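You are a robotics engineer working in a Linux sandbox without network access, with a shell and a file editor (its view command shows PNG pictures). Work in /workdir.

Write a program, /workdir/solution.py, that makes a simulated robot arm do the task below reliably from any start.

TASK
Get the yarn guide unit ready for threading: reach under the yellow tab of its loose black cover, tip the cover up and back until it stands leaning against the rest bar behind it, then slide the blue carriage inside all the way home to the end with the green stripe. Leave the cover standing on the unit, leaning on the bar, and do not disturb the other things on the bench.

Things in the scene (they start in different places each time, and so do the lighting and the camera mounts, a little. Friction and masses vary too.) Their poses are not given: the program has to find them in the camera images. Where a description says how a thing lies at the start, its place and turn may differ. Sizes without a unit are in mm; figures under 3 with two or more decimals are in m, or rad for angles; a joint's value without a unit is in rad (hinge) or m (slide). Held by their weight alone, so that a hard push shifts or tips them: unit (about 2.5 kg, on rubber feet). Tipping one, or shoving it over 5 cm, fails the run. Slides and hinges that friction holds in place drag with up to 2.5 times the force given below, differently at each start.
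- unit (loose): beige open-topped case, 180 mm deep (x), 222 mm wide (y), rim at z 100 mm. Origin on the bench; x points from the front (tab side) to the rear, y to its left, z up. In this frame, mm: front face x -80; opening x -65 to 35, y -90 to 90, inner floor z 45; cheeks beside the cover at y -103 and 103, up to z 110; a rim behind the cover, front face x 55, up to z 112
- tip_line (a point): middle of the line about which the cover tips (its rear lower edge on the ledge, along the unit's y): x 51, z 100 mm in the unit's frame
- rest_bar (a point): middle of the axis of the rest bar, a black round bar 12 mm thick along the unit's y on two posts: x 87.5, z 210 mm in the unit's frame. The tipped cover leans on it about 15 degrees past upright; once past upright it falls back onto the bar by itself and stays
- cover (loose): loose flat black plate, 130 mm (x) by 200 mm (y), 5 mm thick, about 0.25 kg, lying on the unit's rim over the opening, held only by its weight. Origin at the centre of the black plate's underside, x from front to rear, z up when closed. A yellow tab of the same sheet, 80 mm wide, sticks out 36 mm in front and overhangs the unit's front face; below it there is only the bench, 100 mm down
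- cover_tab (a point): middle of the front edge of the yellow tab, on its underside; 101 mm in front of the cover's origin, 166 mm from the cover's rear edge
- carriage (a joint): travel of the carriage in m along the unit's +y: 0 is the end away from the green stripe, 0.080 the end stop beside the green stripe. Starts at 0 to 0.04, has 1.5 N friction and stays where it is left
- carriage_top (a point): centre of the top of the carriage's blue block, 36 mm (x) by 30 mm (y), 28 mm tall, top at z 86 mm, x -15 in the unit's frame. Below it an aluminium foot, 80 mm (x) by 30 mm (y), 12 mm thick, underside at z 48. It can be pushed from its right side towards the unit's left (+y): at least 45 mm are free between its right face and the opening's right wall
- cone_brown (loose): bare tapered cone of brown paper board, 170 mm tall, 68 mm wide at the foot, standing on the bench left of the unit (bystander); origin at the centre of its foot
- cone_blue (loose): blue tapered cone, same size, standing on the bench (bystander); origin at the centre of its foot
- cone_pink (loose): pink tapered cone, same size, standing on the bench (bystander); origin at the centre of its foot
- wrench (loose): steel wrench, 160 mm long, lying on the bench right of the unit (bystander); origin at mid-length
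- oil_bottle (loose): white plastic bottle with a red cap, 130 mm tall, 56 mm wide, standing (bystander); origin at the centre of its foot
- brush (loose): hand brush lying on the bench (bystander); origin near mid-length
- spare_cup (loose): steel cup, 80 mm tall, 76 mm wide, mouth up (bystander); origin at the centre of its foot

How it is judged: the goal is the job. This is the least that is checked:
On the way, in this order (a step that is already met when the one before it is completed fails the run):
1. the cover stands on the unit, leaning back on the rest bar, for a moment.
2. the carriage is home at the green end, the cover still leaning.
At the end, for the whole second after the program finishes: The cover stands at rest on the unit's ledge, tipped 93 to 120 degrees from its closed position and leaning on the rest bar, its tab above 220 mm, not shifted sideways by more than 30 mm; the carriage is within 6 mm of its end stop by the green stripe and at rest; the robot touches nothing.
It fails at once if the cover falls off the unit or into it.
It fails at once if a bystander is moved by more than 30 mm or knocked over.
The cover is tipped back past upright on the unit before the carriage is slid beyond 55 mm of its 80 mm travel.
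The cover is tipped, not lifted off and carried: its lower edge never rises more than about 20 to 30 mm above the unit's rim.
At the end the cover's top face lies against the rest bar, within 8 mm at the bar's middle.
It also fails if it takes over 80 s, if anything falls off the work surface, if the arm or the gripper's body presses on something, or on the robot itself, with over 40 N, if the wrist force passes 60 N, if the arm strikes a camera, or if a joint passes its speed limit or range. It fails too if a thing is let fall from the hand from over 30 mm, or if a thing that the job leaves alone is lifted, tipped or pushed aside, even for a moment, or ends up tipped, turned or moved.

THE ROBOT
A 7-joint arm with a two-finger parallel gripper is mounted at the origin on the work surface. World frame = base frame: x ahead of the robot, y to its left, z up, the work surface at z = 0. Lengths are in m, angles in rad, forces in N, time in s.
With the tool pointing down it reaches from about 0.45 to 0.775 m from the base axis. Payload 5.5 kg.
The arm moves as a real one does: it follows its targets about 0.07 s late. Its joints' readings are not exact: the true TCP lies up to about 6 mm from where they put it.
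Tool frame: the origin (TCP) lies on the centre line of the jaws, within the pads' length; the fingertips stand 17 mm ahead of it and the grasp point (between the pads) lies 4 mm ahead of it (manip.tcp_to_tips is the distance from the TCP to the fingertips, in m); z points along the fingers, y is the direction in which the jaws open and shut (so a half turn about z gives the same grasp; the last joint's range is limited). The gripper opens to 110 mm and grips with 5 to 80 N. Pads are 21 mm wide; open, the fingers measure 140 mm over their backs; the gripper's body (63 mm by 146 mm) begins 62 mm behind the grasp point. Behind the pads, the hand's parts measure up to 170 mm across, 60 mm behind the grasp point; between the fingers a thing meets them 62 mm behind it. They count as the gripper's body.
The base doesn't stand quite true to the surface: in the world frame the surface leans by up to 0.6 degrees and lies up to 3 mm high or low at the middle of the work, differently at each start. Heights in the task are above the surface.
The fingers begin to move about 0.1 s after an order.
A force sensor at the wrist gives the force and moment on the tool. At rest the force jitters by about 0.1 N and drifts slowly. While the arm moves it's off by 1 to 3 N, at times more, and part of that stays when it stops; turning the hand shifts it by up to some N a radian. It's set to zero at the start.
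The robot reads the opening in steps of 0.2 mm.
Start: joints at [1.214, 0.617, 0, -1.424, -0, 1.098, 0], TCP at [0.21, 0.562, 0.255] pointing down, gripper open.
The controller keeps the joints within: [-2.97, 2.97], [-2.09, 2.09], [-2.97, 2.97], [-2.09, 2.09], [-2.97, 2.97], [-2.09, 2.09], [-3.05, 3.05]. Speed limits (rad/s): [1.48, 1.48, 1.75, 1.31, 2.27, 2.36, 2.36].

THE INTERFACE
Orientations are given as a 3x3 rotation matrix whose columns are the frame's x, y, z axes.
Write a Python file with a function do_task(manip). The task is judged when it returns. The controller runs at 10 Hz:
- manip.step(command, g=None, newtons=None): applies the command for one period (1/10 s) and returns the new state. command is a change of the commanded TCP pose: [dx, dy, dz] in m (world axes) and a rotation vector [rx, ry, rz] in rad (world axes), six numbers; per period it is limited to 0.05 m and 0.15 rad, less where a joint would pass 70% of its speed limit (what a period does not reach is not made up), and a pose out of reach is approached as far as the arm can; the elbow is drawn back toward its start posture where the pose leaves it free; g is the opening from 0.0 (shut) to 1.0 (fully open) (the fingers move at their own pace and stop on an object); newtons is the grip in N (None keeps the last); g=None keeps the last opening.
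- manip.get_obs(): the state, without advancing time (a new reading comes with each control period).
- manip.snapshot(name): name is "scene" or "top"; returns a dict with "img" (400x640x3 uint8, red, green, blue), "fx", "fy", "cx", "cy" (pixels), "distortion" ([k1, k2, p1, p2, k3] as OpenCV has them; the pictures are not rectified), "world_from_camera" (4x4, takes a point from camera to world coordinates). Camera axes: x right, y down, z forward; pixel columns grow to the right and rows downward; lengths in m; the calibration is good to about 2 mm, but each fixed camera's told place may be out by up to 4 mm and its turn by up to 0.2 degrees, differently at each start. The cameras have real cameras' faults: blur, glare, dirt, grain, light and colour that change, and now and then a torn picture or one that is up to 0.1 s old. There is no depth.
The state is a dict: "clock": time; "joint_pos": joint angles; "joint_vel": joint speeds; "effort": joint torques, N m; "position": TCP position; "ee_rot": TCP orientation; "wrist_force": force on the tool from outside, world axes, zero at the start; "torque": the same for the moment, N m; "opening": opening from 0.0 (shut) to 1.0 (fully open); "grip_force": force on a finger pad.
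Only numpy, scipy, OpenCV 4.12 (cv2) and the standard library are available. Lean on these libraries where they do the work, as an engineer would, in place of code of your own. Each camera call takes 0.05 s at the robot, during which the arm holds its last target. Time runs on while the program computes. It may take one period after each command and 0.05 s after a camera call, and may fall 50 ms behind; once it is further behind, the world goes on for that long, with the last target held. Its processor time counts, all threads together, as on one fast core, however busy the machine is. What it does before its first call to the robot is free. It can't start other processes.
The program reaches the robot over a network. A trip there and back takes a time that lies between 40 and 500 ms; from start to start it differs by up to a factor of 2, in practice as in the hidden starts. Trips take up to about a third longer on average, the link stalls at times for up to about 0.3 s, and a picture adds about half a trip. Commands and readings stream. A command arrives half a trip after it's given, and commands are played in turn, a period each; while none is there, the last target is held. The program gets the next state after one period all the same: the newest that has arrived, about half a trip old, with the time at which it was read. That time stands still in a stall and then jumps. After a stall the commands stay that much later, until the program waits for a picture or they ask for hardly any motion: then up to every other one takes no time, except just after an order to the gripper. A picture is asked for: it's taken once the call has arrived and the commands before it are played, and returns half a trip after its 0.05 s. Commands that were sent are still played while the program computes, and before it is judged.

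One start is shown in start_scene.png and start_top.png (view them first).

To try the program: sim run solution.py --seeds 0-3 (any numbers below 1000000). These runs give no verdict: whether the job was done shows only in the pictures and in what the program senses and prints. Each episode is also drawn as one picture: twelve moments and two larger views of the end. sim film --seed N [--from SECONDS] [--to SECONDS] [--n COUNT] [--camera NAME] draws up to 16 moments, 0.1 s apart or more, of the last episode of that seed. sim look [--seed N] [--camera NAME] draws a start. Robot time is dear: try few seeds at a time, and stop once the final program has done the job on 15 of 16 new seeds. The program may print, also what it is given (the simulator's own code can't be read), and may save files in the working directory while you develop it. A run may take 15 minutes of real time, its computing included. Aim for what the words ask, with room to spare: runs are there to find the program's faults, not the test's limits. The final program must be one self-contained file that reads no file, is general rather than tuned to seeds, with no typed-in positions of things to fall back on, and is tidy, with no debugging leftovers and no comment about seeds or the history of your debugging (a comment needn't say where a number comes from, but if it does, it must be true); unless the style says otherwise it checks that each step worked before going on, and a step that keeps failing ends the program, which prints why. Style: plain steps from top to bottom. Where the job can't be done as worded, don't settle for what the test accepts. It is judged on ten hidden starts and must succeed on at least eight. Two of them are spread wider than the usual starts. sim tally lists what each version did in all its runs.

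View /workdir/start_scene.png

View /workdir/start_top.png

```bash
cd /workdir; ls -la; sim --help; sim run --help; sim look --help; sim film --help; nproc; python3 -V
```

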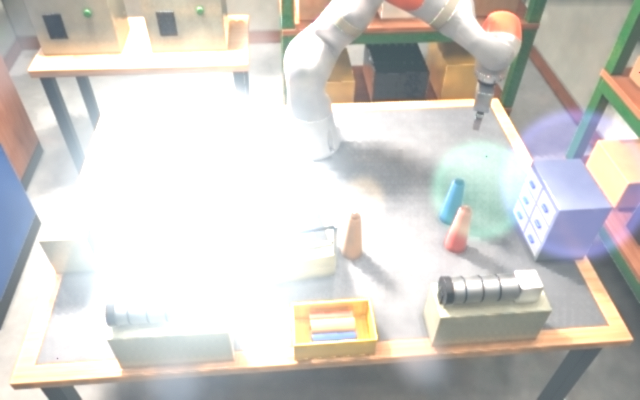

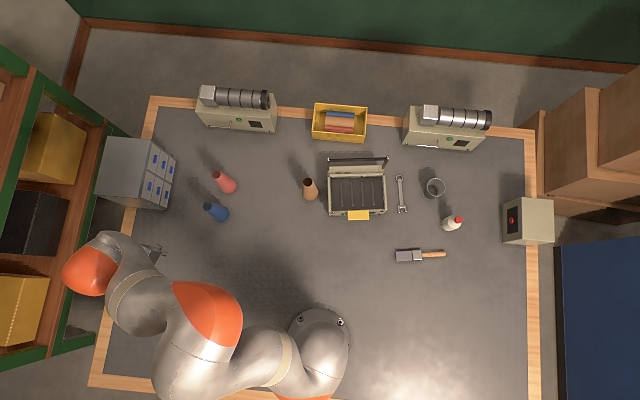

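```text
total 520
drwxr-xr-x  3 agent agent   4096 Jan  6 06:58 .
drwxr-xr-x 23 root  root    4096 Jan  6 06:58 ..
drwxr-xr-x  2 agent agent   4096 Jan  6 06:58 pics
-rw-r--r--  1 agent agent 205007 Jan  1  1970 start_scene.png
-rw-r--r--  1 agent agent 310748 Jan  1  1970 start_top.png
usage: sim [-h] {run,look,film,tally} ...

positional arguments:
  {run,look,film,tally}

options:
  -h, --help            show this help message and exit
usage: sim run [-h] [--seeds SEEDS] [--film] program

positional arguments:
  program

options:
  -h, --help     show this help message and exit
  --seeds SEEDS
  --film
usage: sim look [-h] [--seed SEED] [--camera CAMERA]

options:
  -h, --help       show this help message and exit
  --seed SEED
  --camera CAMERA
usage: sim film [-h] [--seed SEED] [--from START] [--to STOP] [--n N]
                [--camera CAMERA]

options:
  -h, --help       show this help message and exit
  --seed SEED
  --from START
  --to STOP
  --n N
  --camera CAMERA
4
Python 3.13.15
```

```bash
cd /workdir; ls pics; for s in 0 1 2; do sim look --seed $s; done; sim look --seed 3 --camera top; sim look --camera foo; ls pics; sim tally; python3 -c "import cv2,scipy,numpy;print(cv2.__version__,scipy.__version__,numpy.__version__)"; pip list 2>/dev/null
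```

```bash
cd /workdir; python3 -c "
import cv2
i=cv2.imread('start_top.png'); cv2.imwrite('/tmp/z.png',cv2.resize(i[135:240,295:425],None,fx=8,fy=8,interpolation=cv2.INTER_CUBIC))"
```

View /tmp/z.png

```text
picture: /workdir/pics/look_1.png
picture: /workdir/pics/look_2.png
picture: /workdir/pics/look_3.png
picture: /workdir/pics/look_4.png
look_1.png
look_2.png
look_3.png
look_4.png
no runs yet
4.12.0 1.16.1 2.3.5
refused: cameras: scene, top
```

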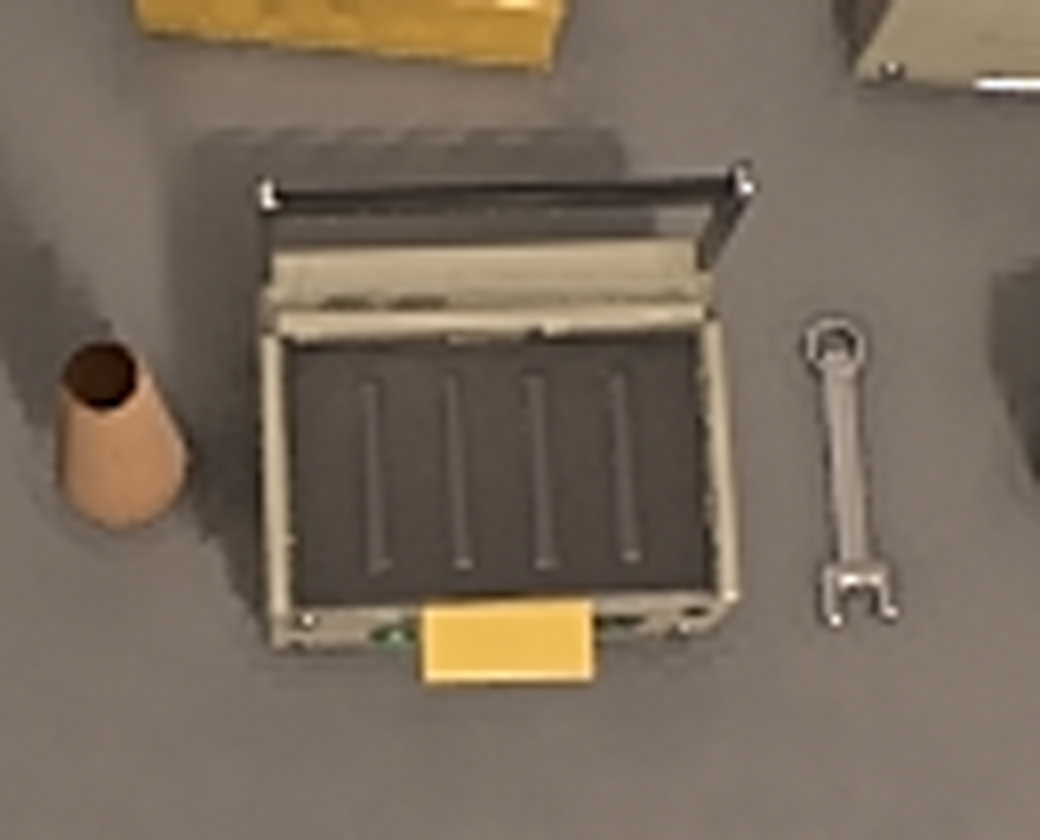

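View /workdir/pics/look_1.png

View /workdir/pics/look_2.png

View /workdir/pics/look_3.png

View /workdir/pics/look_4.png

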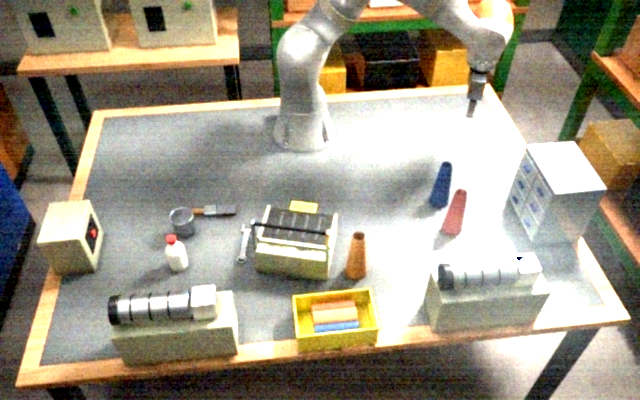

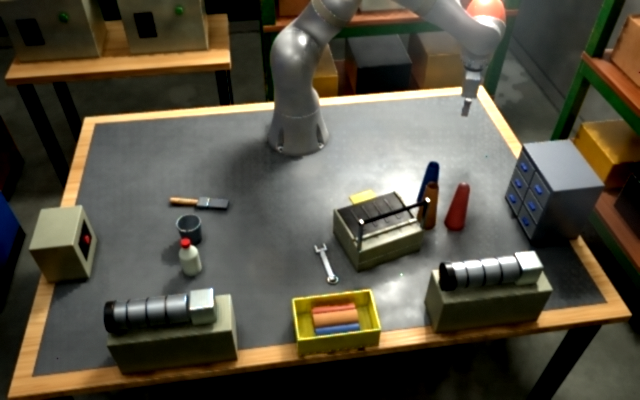

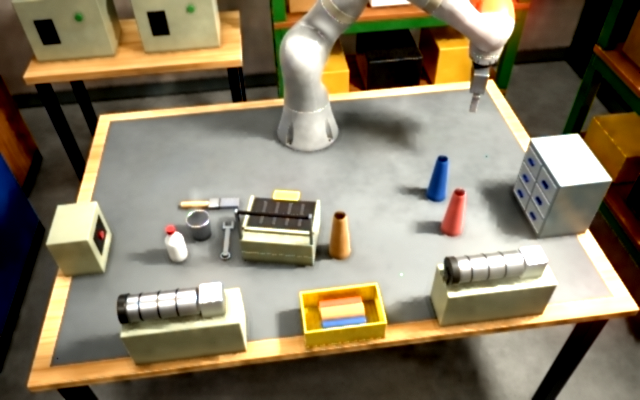

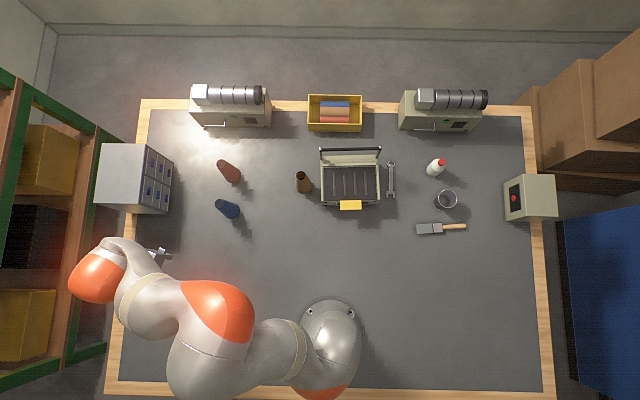

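```bash
cd /workdir; mkdir -p data dev; cat > dev/grab.py <<'E'
import numpy as np, pickle, time, os
def do_task(manip):
    o=manip.get_obs()
    print({k:np.round(v,4).tolist() for k,v in o.items()}, manip.tcp_to_tips, [a for a in dir(manip) if not a.startswith('_')])
    d={'obs':o,'top':[],'scene':[]}
    for i in range(4):
        for c in ('top','scene'):
            d[c].append(manip.snapshot(c))
    print(manip.get_obs()['clock'])
    for c in ('top','scene'):
        print({k:np.round(v,4).tolist() for k,v in d[c][0].items() if k!='img'})
    name='data/g_%08d.pkl'%(int(abs(d['top'][0]['world_from_camera'][0,3])*1e8)%10**8)
    print(name)
    pickle.dump(d,open(name,'wb'))
E
time sim run dev/grab.py --seeds 0-7; ls data pics
```

```text
seed 0: ran (4.27 s)
  peaks (forces smoothed over 0.04 s; joint_speed as a share of its limit): {'wrist_N': 0.03, 'joint_speed': 0.0}
  printed:
    {'clock': 0.0, 'joint_pos': [1.214, 0.6173, 0.0, -1.4244, -0.0, 1.0982, 0.0], 'joint_vel': [-0.0015, -0.0006, -0.001, 0.0001, 0.0007, 0.0023, 0.0004], 'effort': [-0.1815, -60.4676, -0.515, 24.5932, -0.6378, 0.0326, 0.0446], 'position': [0.2096, 0.5622, 0.2545], 'ee_rot': [[-0.3493, -0.937, 0.0006], [-0.937, 0.3493, 0.0016], [-0.0017, 0.0, -1.0]], 'wrist_force': [0.0, 0.0, 0.0], 'torque': [-0.0026, -0.0017, -0.0039], 'grip_force': 0.0, 'opening': 0.9995} 0.017 ['PlanningError', 'get_obs', 'snapshot', 'step', 'tcp_to_tips']
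    2.8583
    {'fx': 359.5, 'fy': 359.1111, 'cx': 327.5389, 'cy': 200.0, 'distortion': [-0.0546, 0.0642, 0.0003, -0.0, -0.0207], 'world_from_camera': [[-0.0219, -0.9779, 0.2077, 0.2356], [-0.9997, 0.023, 0.0029, -0.0153], [-0.0076, -0.2076, -0.9782, 1.4162], [0.0, 0.0, 0.0, 1.0]]}
    {'fx': 534.53, 'fy': 534.53, 'cx': 319.5, 'cy': 199.5, 'distortion': [0.0, 0.0, 0.0, 0.0, 0.0], 'world_from_camera': [[0.1225, 0.7102, -0.6933, 1.6577], [0.9924, -0.0807, 0.0927, -0.1497], [0.0099, -0.6994, -0.7147, 1.3386], [0.0, 0.0, 0.0, 1.0]]}
    data/g_23561736.pkl
seed 1: ran (4.66 s)
  peaks (forces smoothed over 0.04 s; joint_speed as a share of its limit): {'wrist_N': 0.03, 'joint_speed': 0.0}
  printed:
    {'clock': 0.0, 'joint_pos': [1.214, 0.6173, 0.0, -1.4244, 0.0, 1.0983, -0.0], 'joint_vel': [-0.0013, -0.0002, 0.0016, 0.001, 0.0008, 0.0008, 0.0007], 'effort': [-0.5094, -60.1295, -0.648, 24.7865, -0.6139, 0.0223, 0.0439], 'position': [0.2096, 0.5622, 0.2545], 'ee_rot': [[-0.3493, -0.937, 0.0005], [-0.937, 0.3493, 0.0015], [-0.0015, 0.0, -1.0]], 'wrist_force': [0.0, 0.0, 0.0], 'torque': [0.0039, -0.0089, 0.0026], 'grip_force': 0.0, 'opening': 0.9995} 0.017 ['PlanningError', 'get_obs', 'snapshot', 'step', 'tcp_to_tips']
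    3.1917
    {'fx': 359.5, 'fy': 359.1111, 'cx': 327.5389, 'cy': 200.0, 'distortion': [-0.0546, 0.0642, 0.0003, -0.0, -0.0207], 'world_from_camera': [[-0.0379, -0.9777, 0.2063, 0.2322], [-0.9993, 0.0386, -0.0006, 0.0031], [-0.0074, -0.2062, -0.9785, 1.4384], [0.0, 0.0, 0.0, 1.0]]}
    {'fx': 534.53, 'fy': 534.53, 'cx': 319.5, 'cy': 199.5, 'distortion': [0.0, 0.0, 0.0, 0.0, 0.0], 'world_from_camera': [[0.1455, 0.6923, -0.7068, 1.6701], [0.9894, -0.0981, 0.1075, -0.1636], [0.005, -0.715, -0.6992, 1.2908], [0.0, 0.0, 0.0, 1.0]]}
    data/g_23224633.pkl
seed 2: ran (4.17 s)
  peaks (forces smoothed over 0.04 s; joint_speed as a share of its limit): {'wrist_N': 0.03, 'joint_speed': 0.0}
  printed:
    {'clock': 0.0, 'joint_pos': [1.214, 0.6173, 0.0, -1.4244, -0.0, 1.0983, 0.0], 'joint_vel': [0.0008, 0.0003, 0.0012, -0.0012, 0.0006, 0.0009, 0.0004], 'effort': [-0.1023, -60.5294, -0.5263, 24.5585, -0.6198, 0.0429, -0.0077], 'position': [0.2095, 0.5622, 0.2545], 'ee_rot': [[-0.3492, -0.937, 0.0005], [-0.937, 0.3492, 0.0014], [-0.0015, -0.0, -1.0]], 'wrist_force': [0.0, 0.0, 0.0], 'torque': [0.001, 0.0051, -0.0028], 'grip_force': 0.0, 'opening': 0.9995} 0.017 ['PlanningError', 'get_obs', 'snapshot', 'step', 'tcp_to_tips']
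    2.7417
    {'fx': 359.5, 'fy': 359.1111, 'cx': 327.5389, 'cy': 200.0, 'distortion': [-0.0546, 0.0642, 0.0003, -0.0, -0.0207], 'world_from_camera': [[-0.0905, -0.9731, 0.2119, 0.2275], [-0.9959, 0.0893, -0.0153, 0.0103], [-0.0041, -0.2125, -0.9772, 1.4383], [0.0, 0.0, 0.0, 1.0]]}
    {'fx': 534.53, 'fy': 534.53, 'cx': 319.5, 'cy': 199.5, 'distortion': [0.0, 0.0, 0.0, 0.0, 0.0], 'world_from_camera': [[0.1269, 0.7072, -0.6956, 1.675], [0.9919, -0.0973, 0.082, -0.1469], [-0.0097, -0.7003, -0.7138, 1.3252], [0.0, 0.0, 0.0, 1.0]]}
    data/g_22748434.pkl
seed 3: ran (4.25 s)
  peaks (forces smoothed over 0.04 s; joint_speed as a share of its limit): {'wrist_N': 0.03, 'joint_speed': 0.0}
  printed:
    {'clock': 0.0, 'joint_pos': [1.214, 0.6173, -0.0, -1.4244, 0.0, 1.0983, 0.0], 'joint_vel': [0.0002, 0.0011, -0.0004, -0.0006, 0.0001, -0.0008, -0.0001], 'effort': [0.4955, -60.4748, -0.2335, 24.5319, -0.5939, 0.0671, 0.0539], 'position': [0.2095, 0.5622, 0.2545], 'ee_rot': [[-0.3493, -0.937, 0.0005], [-0.937, 0.3493, 0.0015], [-0.0016, 0.0, -1.0]], 'wrist_force': [0.0, 0.0, 0.0], 'torque': [-0.0026, -0.0036, -0.0055], 'grip_force': 0.0, 'opening': 0.9995} 0.017 ['PlanningError', 'get_obs', 'snapshot', 'step', 'tcp_to_tips']
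    2.8583
    {'fx': 359.5, 'fy': 359.1111, 'cx': 327.5389, 'cy': 200.0, 'distortion': [-0.0546, 0.0642, 0.0003, -0.0, -0.0207], 'world_from_camera': [[0.023, -0.9807, 0.1943, 0.229], [-0.9997, -0.021, 0.0124, -0.0008], [-0.0081, -0.1945, -0.9809, 1.4357], [0.0, 0.0, 0.0, 1.0]]}
    {'fx': 534.53, 'fy': 534.53, 'cx': 319.5, 'cy': 199.5, 'distortion': [0.0, 0.0, 0.0, 0.0, 0.0], 'world_from_camera': [[0.1268, 0.7143, -0.6882, 1.6627], [0.9919, -0.0921, 0.0872, -0.1574], [-0.0011, -0.6937, -0.7202, 1.3347], [0.0, 0.0, 0.0, 1.0]]}
    data/g_22900266.pkl
seed 4: ran (3.73 s)
  peaks (forces smoothed over 0.04 s; joint_speed as a share of its limit): {'wrist_N': 0.03, 'joint_speed': 0.0}
  printed:
    {'clock': 0.0, 'joint_pos': [1.214, 0.6173, 0.0, -1.4244, 0.0, 1.0983, -0.0], 'joint_vel': [-0.0005, -0.0006, -0.0005, 0.0007, 0.0004, 0.0001, 0.0002], 'effort': [-0.3369, -60.2035, -0.6331, 24.7433, -0.6588, 0.0694, -0.0194], 'position': [0.2095, 0.5622, 0.2545], 'ee_rot': [[-0.3492, -0.937, 0.0005], [-0.937, 0.3492, 0.0015], [-0.0016, 0.0, -1.0]], 'wrist_force': [0.0, 0.0, 0.0], 'torque': [0.0102, -0.0074, 0.011], 'grip_force': 0.0, 'opening': 0.9995} 0.017 ['PlanningError', 'get_obs', 'snapshot', 'step', 'tcp_to_tips']
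    2.35
    {'fx': 359.5, 'fy': 359.1111, 'cx': 327.5389, 'cy': 200.0, 'distortion': [-0.0546, 0.0642, 0.0003, -0.0, -0.0207], 'world_from_camera': [[0.0803, -0.9745, 0.2094, 0.2295], [-0.9968, -0.0797, 0.0116, -0.0079], [0.0054, -0.2097, -0.9778, 1.4451], [0.0, 0.0, 0.0, 1.0]]}
    {'fx': 534.53, 'fy': 534.53, 'cx': 319.5, 'cy': 199.5, 'distortion': [0.0, 0.0, 0.0, 0.0, 0.0], 'world_from_camera': [[0.13, 0.6909, -0.7112, 1.6815], [0.9915, -0.0973, 0.0866, -0.1256], [-0.0093, -0.7164, -0.6977, 1.3201], [0.0, 0.0, 0.0, 1.0]]}
    data/g_22946553.pkl
seed 5: ran (4.08 s)
  peaks (forces smoothed over 0.04 s; joint_speed as a share of its limit): {'wrist_N': 0.03, 'joint_speed': 0.0}
  printed:
    {'clock': 0.0, 'joint_pos': [1.214, 0.6173, 0.0, -1.4244, 0.0, 1.0983, -0.0001], 'joint_vel': [-0.0008, -0.0015, 0.0007, 0.0001, 0.0005, -0.0014, -0.0008], 'effort': [-0.2085, -60.6102, -0.5447, 24.4807, -0.6586, 0.0333, 0.0643], 'position': [0.2095, 0.5622, 0.2545], 'ee_rot': [[-0.3492, -0.937, 0.0005], [-0.937, 0.3492, 0.0015], [-0.0016, 0.0, -1.0]], 'wrist_force': [0.0, 0.0, 0.0], 'torque': [-0.0009, 0.0023, 0.0037], 'grip_force': 0.0, 'opening': 0.9995} 0.017 ['PlanningError', 'get_obs', 'snapshot', 'step', 'tcp_to_tips']
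    2.6917
    {'fx': 359.5, 'fy': 359.1111, 'cx': 327.5389, 'cy': 200.0, 'distortion': [-0.0546, 0.0642, 0.0003, -0.0, -0.0207], 'world_from_camera': [[-0.0951, -0.9744, 0.2039, 0.2295], [-0.9954, 0.0954, -0.0082, 0.0026], [-0.0114, -0.2037, -0.979, 1.4268], [0.0, 0.0, 0.0, 1.0]]}
    {'fx': 534.53, 'fy': 534.53, 'cx': 319.5, 'cy': 199.5, 'distortion': [0.0, 0.0, 0.0, 0.0, 0.0], 'world_from_camera': [[0.1152, 0.7087, -0.696, 1.663], [0.9931, -0.0654, 0.0978, -0.1671], [0.0238, -0.7025, -0.7113, 1.3212], [0.0, 0.0, 0.0, 1.0]]}
    data/g_22951912.pkl
seed 6: ran (3.47 s)
  peaks (forces smoothed over 0.04 s; joint_speed as a share of its limit): {'wrist_N': 0.04, 'joint_speed': 0.0}
  printed:
    {'clock': 0.0, 'joint_pos': [1.214, 0.6173, 0.0, -1.4244, -0.0, 1.0983, -0.0], 'joint_vel': [0.0003, -0.001, -0.0006, 0.0003, 0.0004, -0.0001, 0.0003], 'effort': [-0.4384, -60.2182, -0.6621, 24.6976, -0.6955, 0.0402, 0.01], 'position': [0.2096, 0.5622, 0.2545], 'ee_rot': [[-0.3493, -0.937, 0.0006], [-0.937, 0.3493, 0.0015], [-0.0016, -0.0, -1.0]], 'wrist_force': [0.0, 0.0, 0.0], 'torque': [0.0045, 0.0016, 0.0021], 'grip_force': 0.0, 'opening': 0.9995} 0.017 ['PlanningError', 'get_obs', 'snapshot', 'step', 'tcp_to_tips']
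    2.1083
    {'fx': 359.5, 'fy': 359.1111, 'cx': 327.5389, 'cy': 200.0, 'distortion': [-0.0546, 0.0642, 0.0003, -0.0, -0.0207], 'world_from_camera': [[0.0118, -0.9824, 0.1864, 0.2675], [-0.9999, -0.0118, 0.001, -0.0141], [0.0012, -0.1864, -0.9825, 1.4326], [0.0, 0.0, 0.0, 1.0]]}
    {'fx': 534.53, 'fy': 534.53, 'cx': 319.5, 'cy': 199.5, 'distortion': [0.0, 0.0, 0.0, 0.0, 0.0], 'world_from_camera': [[0.1359, 0.7021, -0.699, 1.6681], [0.9907, -0.0944, 0.0978, -0.1521], [0.0026, -0.7058, -0.7084, 1.3237], [0.0, 0.0, 0.0, 1.0]]}
    data/g_26750167.pkl
seed 7: ran (3.47 s)
  peaks (forces smoothed over 0.04 s; joint_speed as a share of its limit): {'wrist_N': 0.03, 'joint_speed': 0.0}
  printed:
    {'clock': 0.0, 'joint_pos': [1.214, 0.6173, 0.0, -1.4245, 0.0, 1.0983, -0.0], 'joint_vel': [-0.0001, 0.0004, 0.0012, -0.001, 0.0005, 0.0, -0.0007], 'effort': [0.1358, -60.6335, -0.4903, 24.5783, -0.6393, -0.0056, 0.0481], 'position': [0.2096, 0.5622, 0.2545], 'ee_rot': [[-0.3493, -0.937, 0.0005], [-0.937, 0.3493, 0.0015], [-0.0016, 0.0, -1.0]], 'wrist_force': [0.0, 0.0, 0.0], 'torque': [-0.0055, 0.0037, 0.01], 'grip_force': 0.0, 'opening': 0.9995} 0.017 ['PlanningError', 'get_obs', 'snapshot', 'step', 'tcp_to_tips']
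    2.1083
    {'fx': 359.5, 'fy': 359.1111, 'cx': 327.5389, 'cy': 200.0, 'distortion': [-0.0546, 0.0642, 0.0003, -0.0, -0.0207], 'world_from_camera': [[0.0983, -0.9701, 0.222, 0.211], [-0.9952, -0.0957, 0.0226, -0.0175], [-0.0007, -0.2231, -0.9748, 1.4197], [0.0, 0.0, 0.0, 1.0]]}
    {'fx': 534.53, 'fy': 534.53, 'cx': 319.5, 'cy': 199.5, 'distortion': [0.0, 0.0, 0.0, 0.0, 0.0], 'world_from_camera': [[0.15, 0.7024, -0.6958, 1.6461], [0.9886, -0.1144, 0.0977, -0.1717], [-0.0109, -0.7025, -0.7116, 1.3046], [0.0, 0.0, 0.0, 1.0]]}
    data/g_21098872.pkl
8 run
data:
g_21098872.pkl
g_22748434.pkl
g_22900266.pkl
g_22946553.pkl
g_22951912.pkl
g_23224633.pkl
g_23561736.pkl
g_26750167.pkl

pics:
look_1.png
look_2.png
look_3.png
look_4.png

real	0m21.250s
user	0m0.038s
sys	0m0.004s
```

```bash
cd /workdir/data; i=0; for f in 23561736 23224633 22748434 22900266 22946553 22951912 26750167 21098872; do mv g_$f.pkl s$i.pkl; i=$((i+1)); done; cd ..
cat > dev/m.py <<'E'
import pickle,cv2,numpy as np
def proj(c,P):
    T=np.linalg.inv(c['world_from_camera']);K=np.array([[c['fx'],0,c['cx']],[0,c['fy'],c['cy']],[0,0,1]])
    return cv2.projectPoints(np.array(P,float).reshape(-1,3),cv2.Rodrigues(T[:3,:3])[0],T[:3,3],K,np.array(c['distortion'],float))[0].reshape(-1,2)
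for cam in('top','scene'):
  t=[]
  for s in range(8):
    d=pickle.load(open(f'data/s{s}.pkl','rb'));c=d[cam][0]
    u,v=proj(c,[.6,0,.1])[0].astype(int)
    t.append(cv2.resize(c['img'][v-60:v+60,u-100:u+100,::-1],None,fx=3.5,fy=3.5,interpolation=cv2.INTER_CUBIC))
  cv2.imwrite(f'/tmp/{cam}.png',np.vstack([np.hstack(t[i:i+2]) for i in range(0,8,2)]))
E
python3 dev/m.py
```

View /tmp/top.png

View /tmp/scene.png

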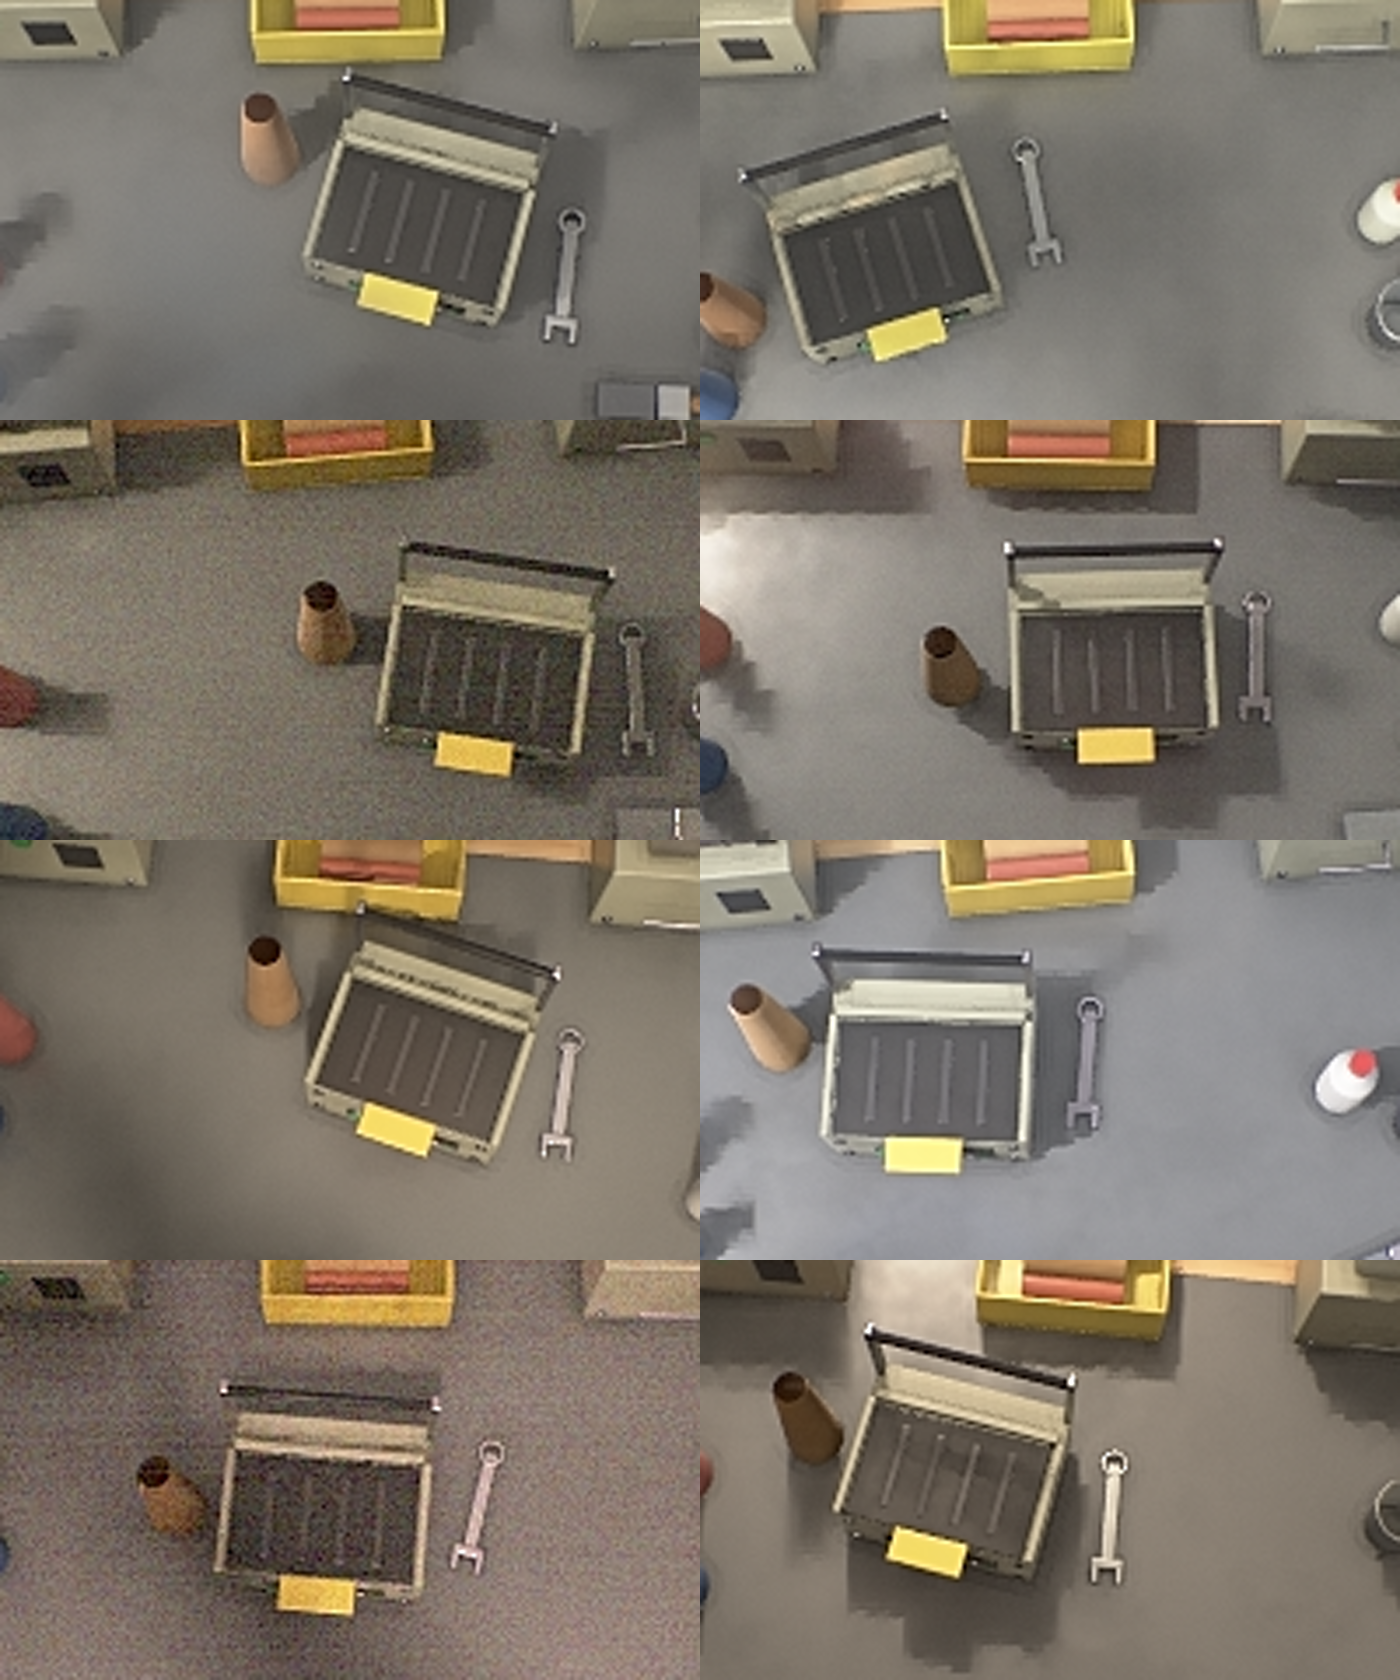

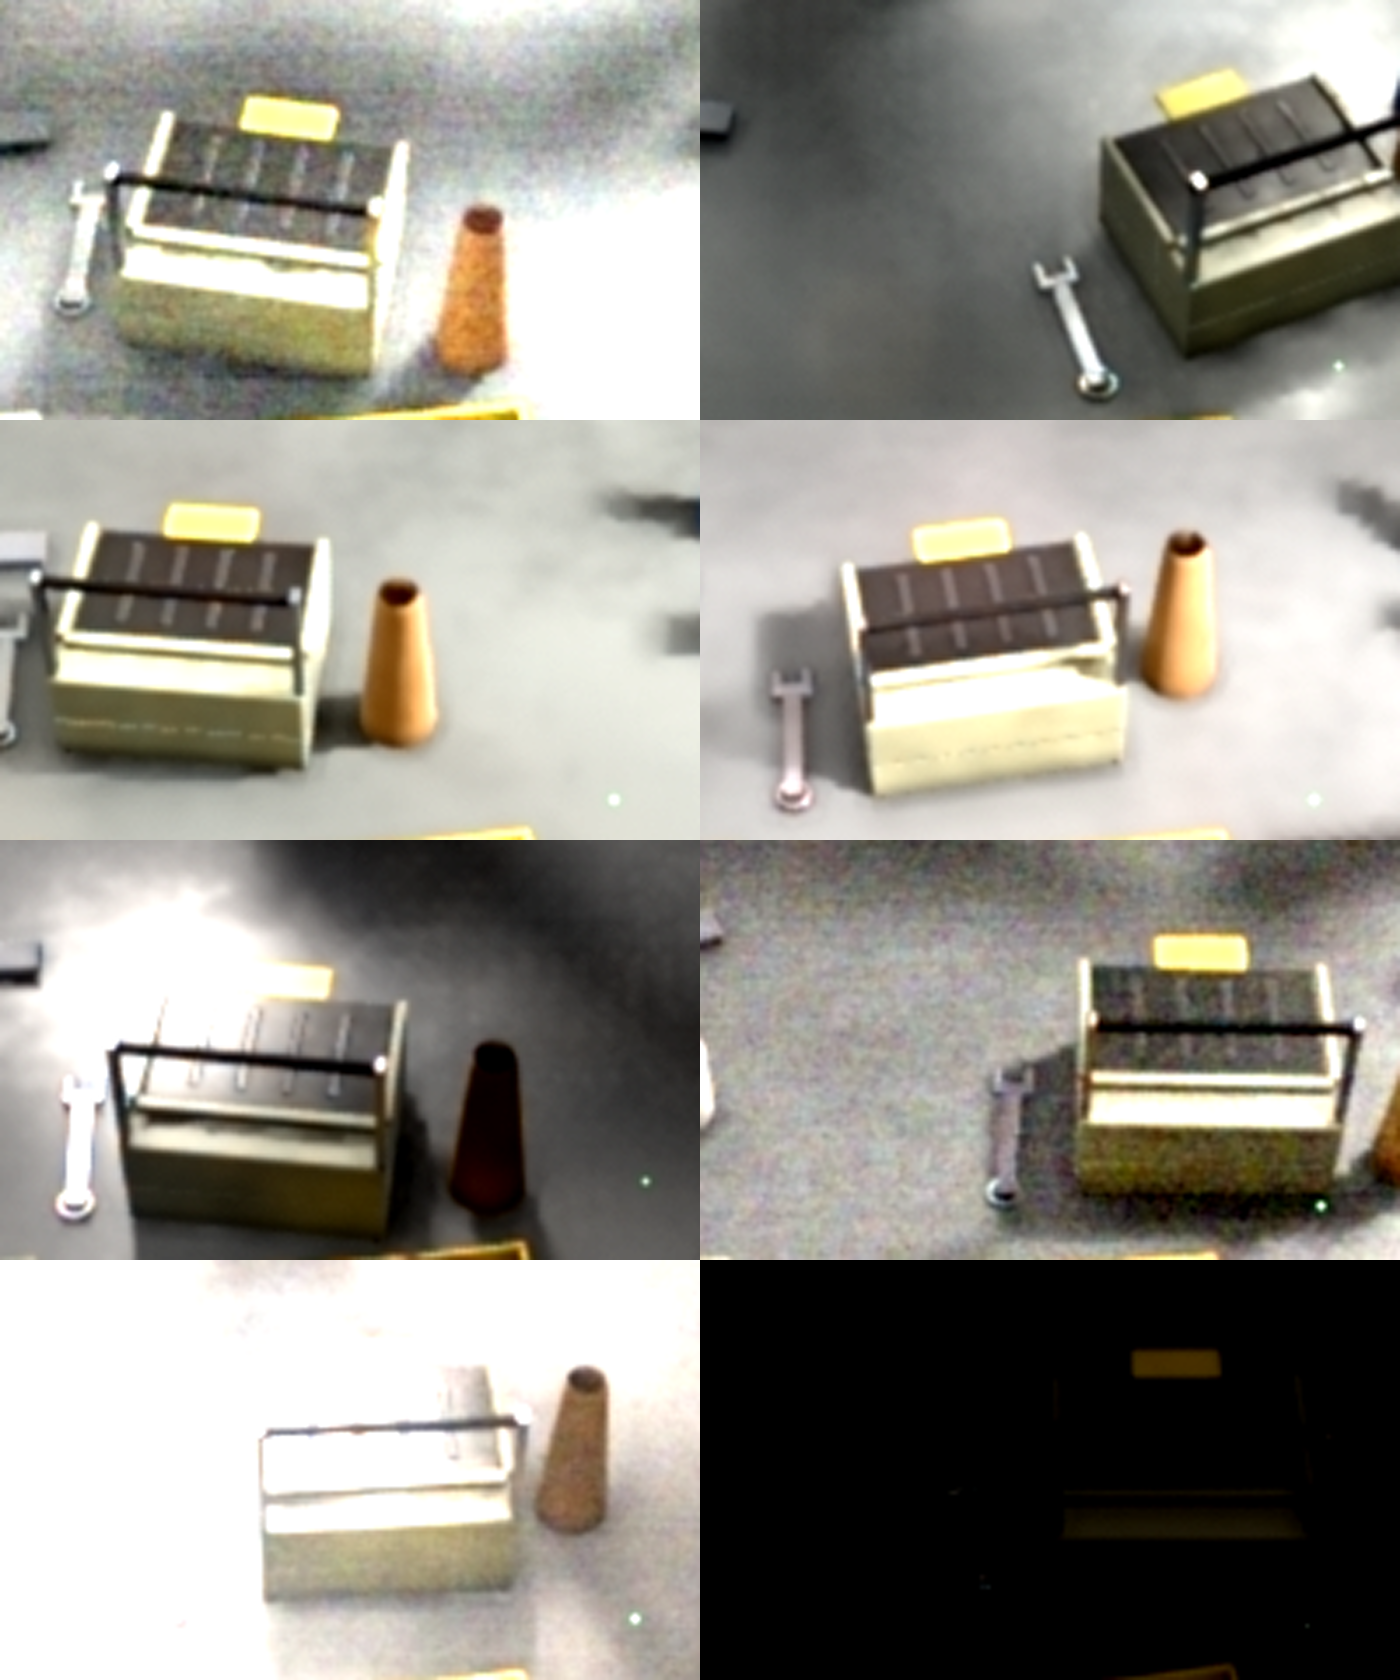

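```bash
cd /workdir; cat > dev/rect.py <<'E'
import pickle,cv2,numpy as np
def proj(c,P):
    T=np.linalg.inv(c['world_from_camera']);K=np.array([[c['fx'],0,c['cx']],[0,c['fy'],c['cy']],[0,0,1]])
    return cv2.projectPoints(np.array(P,float).reshape(-1,3),cv2.Rodrigues(T[:3,:3])[0],T[:3,3],K,np.array(c['distortion'],float))[0].reshape(-1,2)
t=[]
for s in range(8):
    d=pickle.load(open(f'data/s{s}.pkl','rb'));c=d['top'][0]
    img=np.median([k['img'] for k in d['top']],0).astype(np.float32)
    X,Y=np.meshgrid(np.arange(.3,.7,.002),np.arange(-.4,.4,.002),indexing='ij')
    uv=proj(c,np.stack([X,Y,X*0+.105],-1)).reshape(*X.shape,2).astype(np.float32)
    r=cv2.remap(img,uv,None,cv2.INTER_LINEAR)
    m=((np.minimum(r[...,0],r[...,1])-r[...,2])>60).astype(np.uint8)
    for k in cv2.findContours(m,cv2.RETR_EXTERNAL,cv2.CHAIN_APPROX_NONE)[0]:
        (a,b),(w,h),an=cv2.minAreaRect(k)
        if w*h>400:
            if w<h: w,h,an=h,w,an-90
            x,y=.3+b*.002,-.4+a*.002
            print(s,'tab %.3f %.3f r %.3f az %.1f size %.0f %.0f yaw %.1f'%(x,y,np.hypot(x,y),np.degrees(np.arctan2(y,x)),w*2,h*2,-an))
            yaw=np.radians(-an);R=np.array([[np.cos(yaw),-np.sin(yaw)],[np.sin(yaw),np.cos(yaw)]]);o=np.array([x,y])+R@[.097,0]
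    U,V=np.meshgrid(np.arange(.17,-.17,-.001),np.arange(.17,-.17,-.001),indexing='ij')
    W=np.stack([U,V],-1)@R.T+o
    uv=proj(c,np.dstack([W,U*0+.105])).reshape(*U.shape,2).astype(np.float32)
    t.append(cv2.remap(img,uv,None,cv2.INTER_CUBIC)[...,::-1].clip(0,255).astype(np.uint8))
cv2.imwrite('/tmp/r.png',np.vstack([np.hstack(t[:4]),np.hstack(t[4:])]))
E
python3 dev/rect.py
```

View /tmp/r.png

```text
0 tab 0.503 -0.047 r 0.505 az -5.3 size 81 36 yaw -18.4
1 tab 0.469 0.162 r 0.497 az 19.1 size 80 36 yaw 15.4
2 tab 0.453 -0.116 r 0.468 az -14.4 size 80 37 yaw -14.0
3 tab 0.477 -0.071 r 0.482 az -8.4 size 79 35 yaw 2.3
4 tab 0.517 -0.054 r 0.520 az -5.9 size 83 38 yaw -14.9
5 tab 0.500 0.151 r 0.522 az 16.9 size 79 35 yaw -6.3
6 tab 0.465 0.037 r 0.466 az 4.6 size 79 36 yaw -3.0
7 tab 0.500 0.126 r 0.515 az 14.1 size 81 37 yaw -9.5
```

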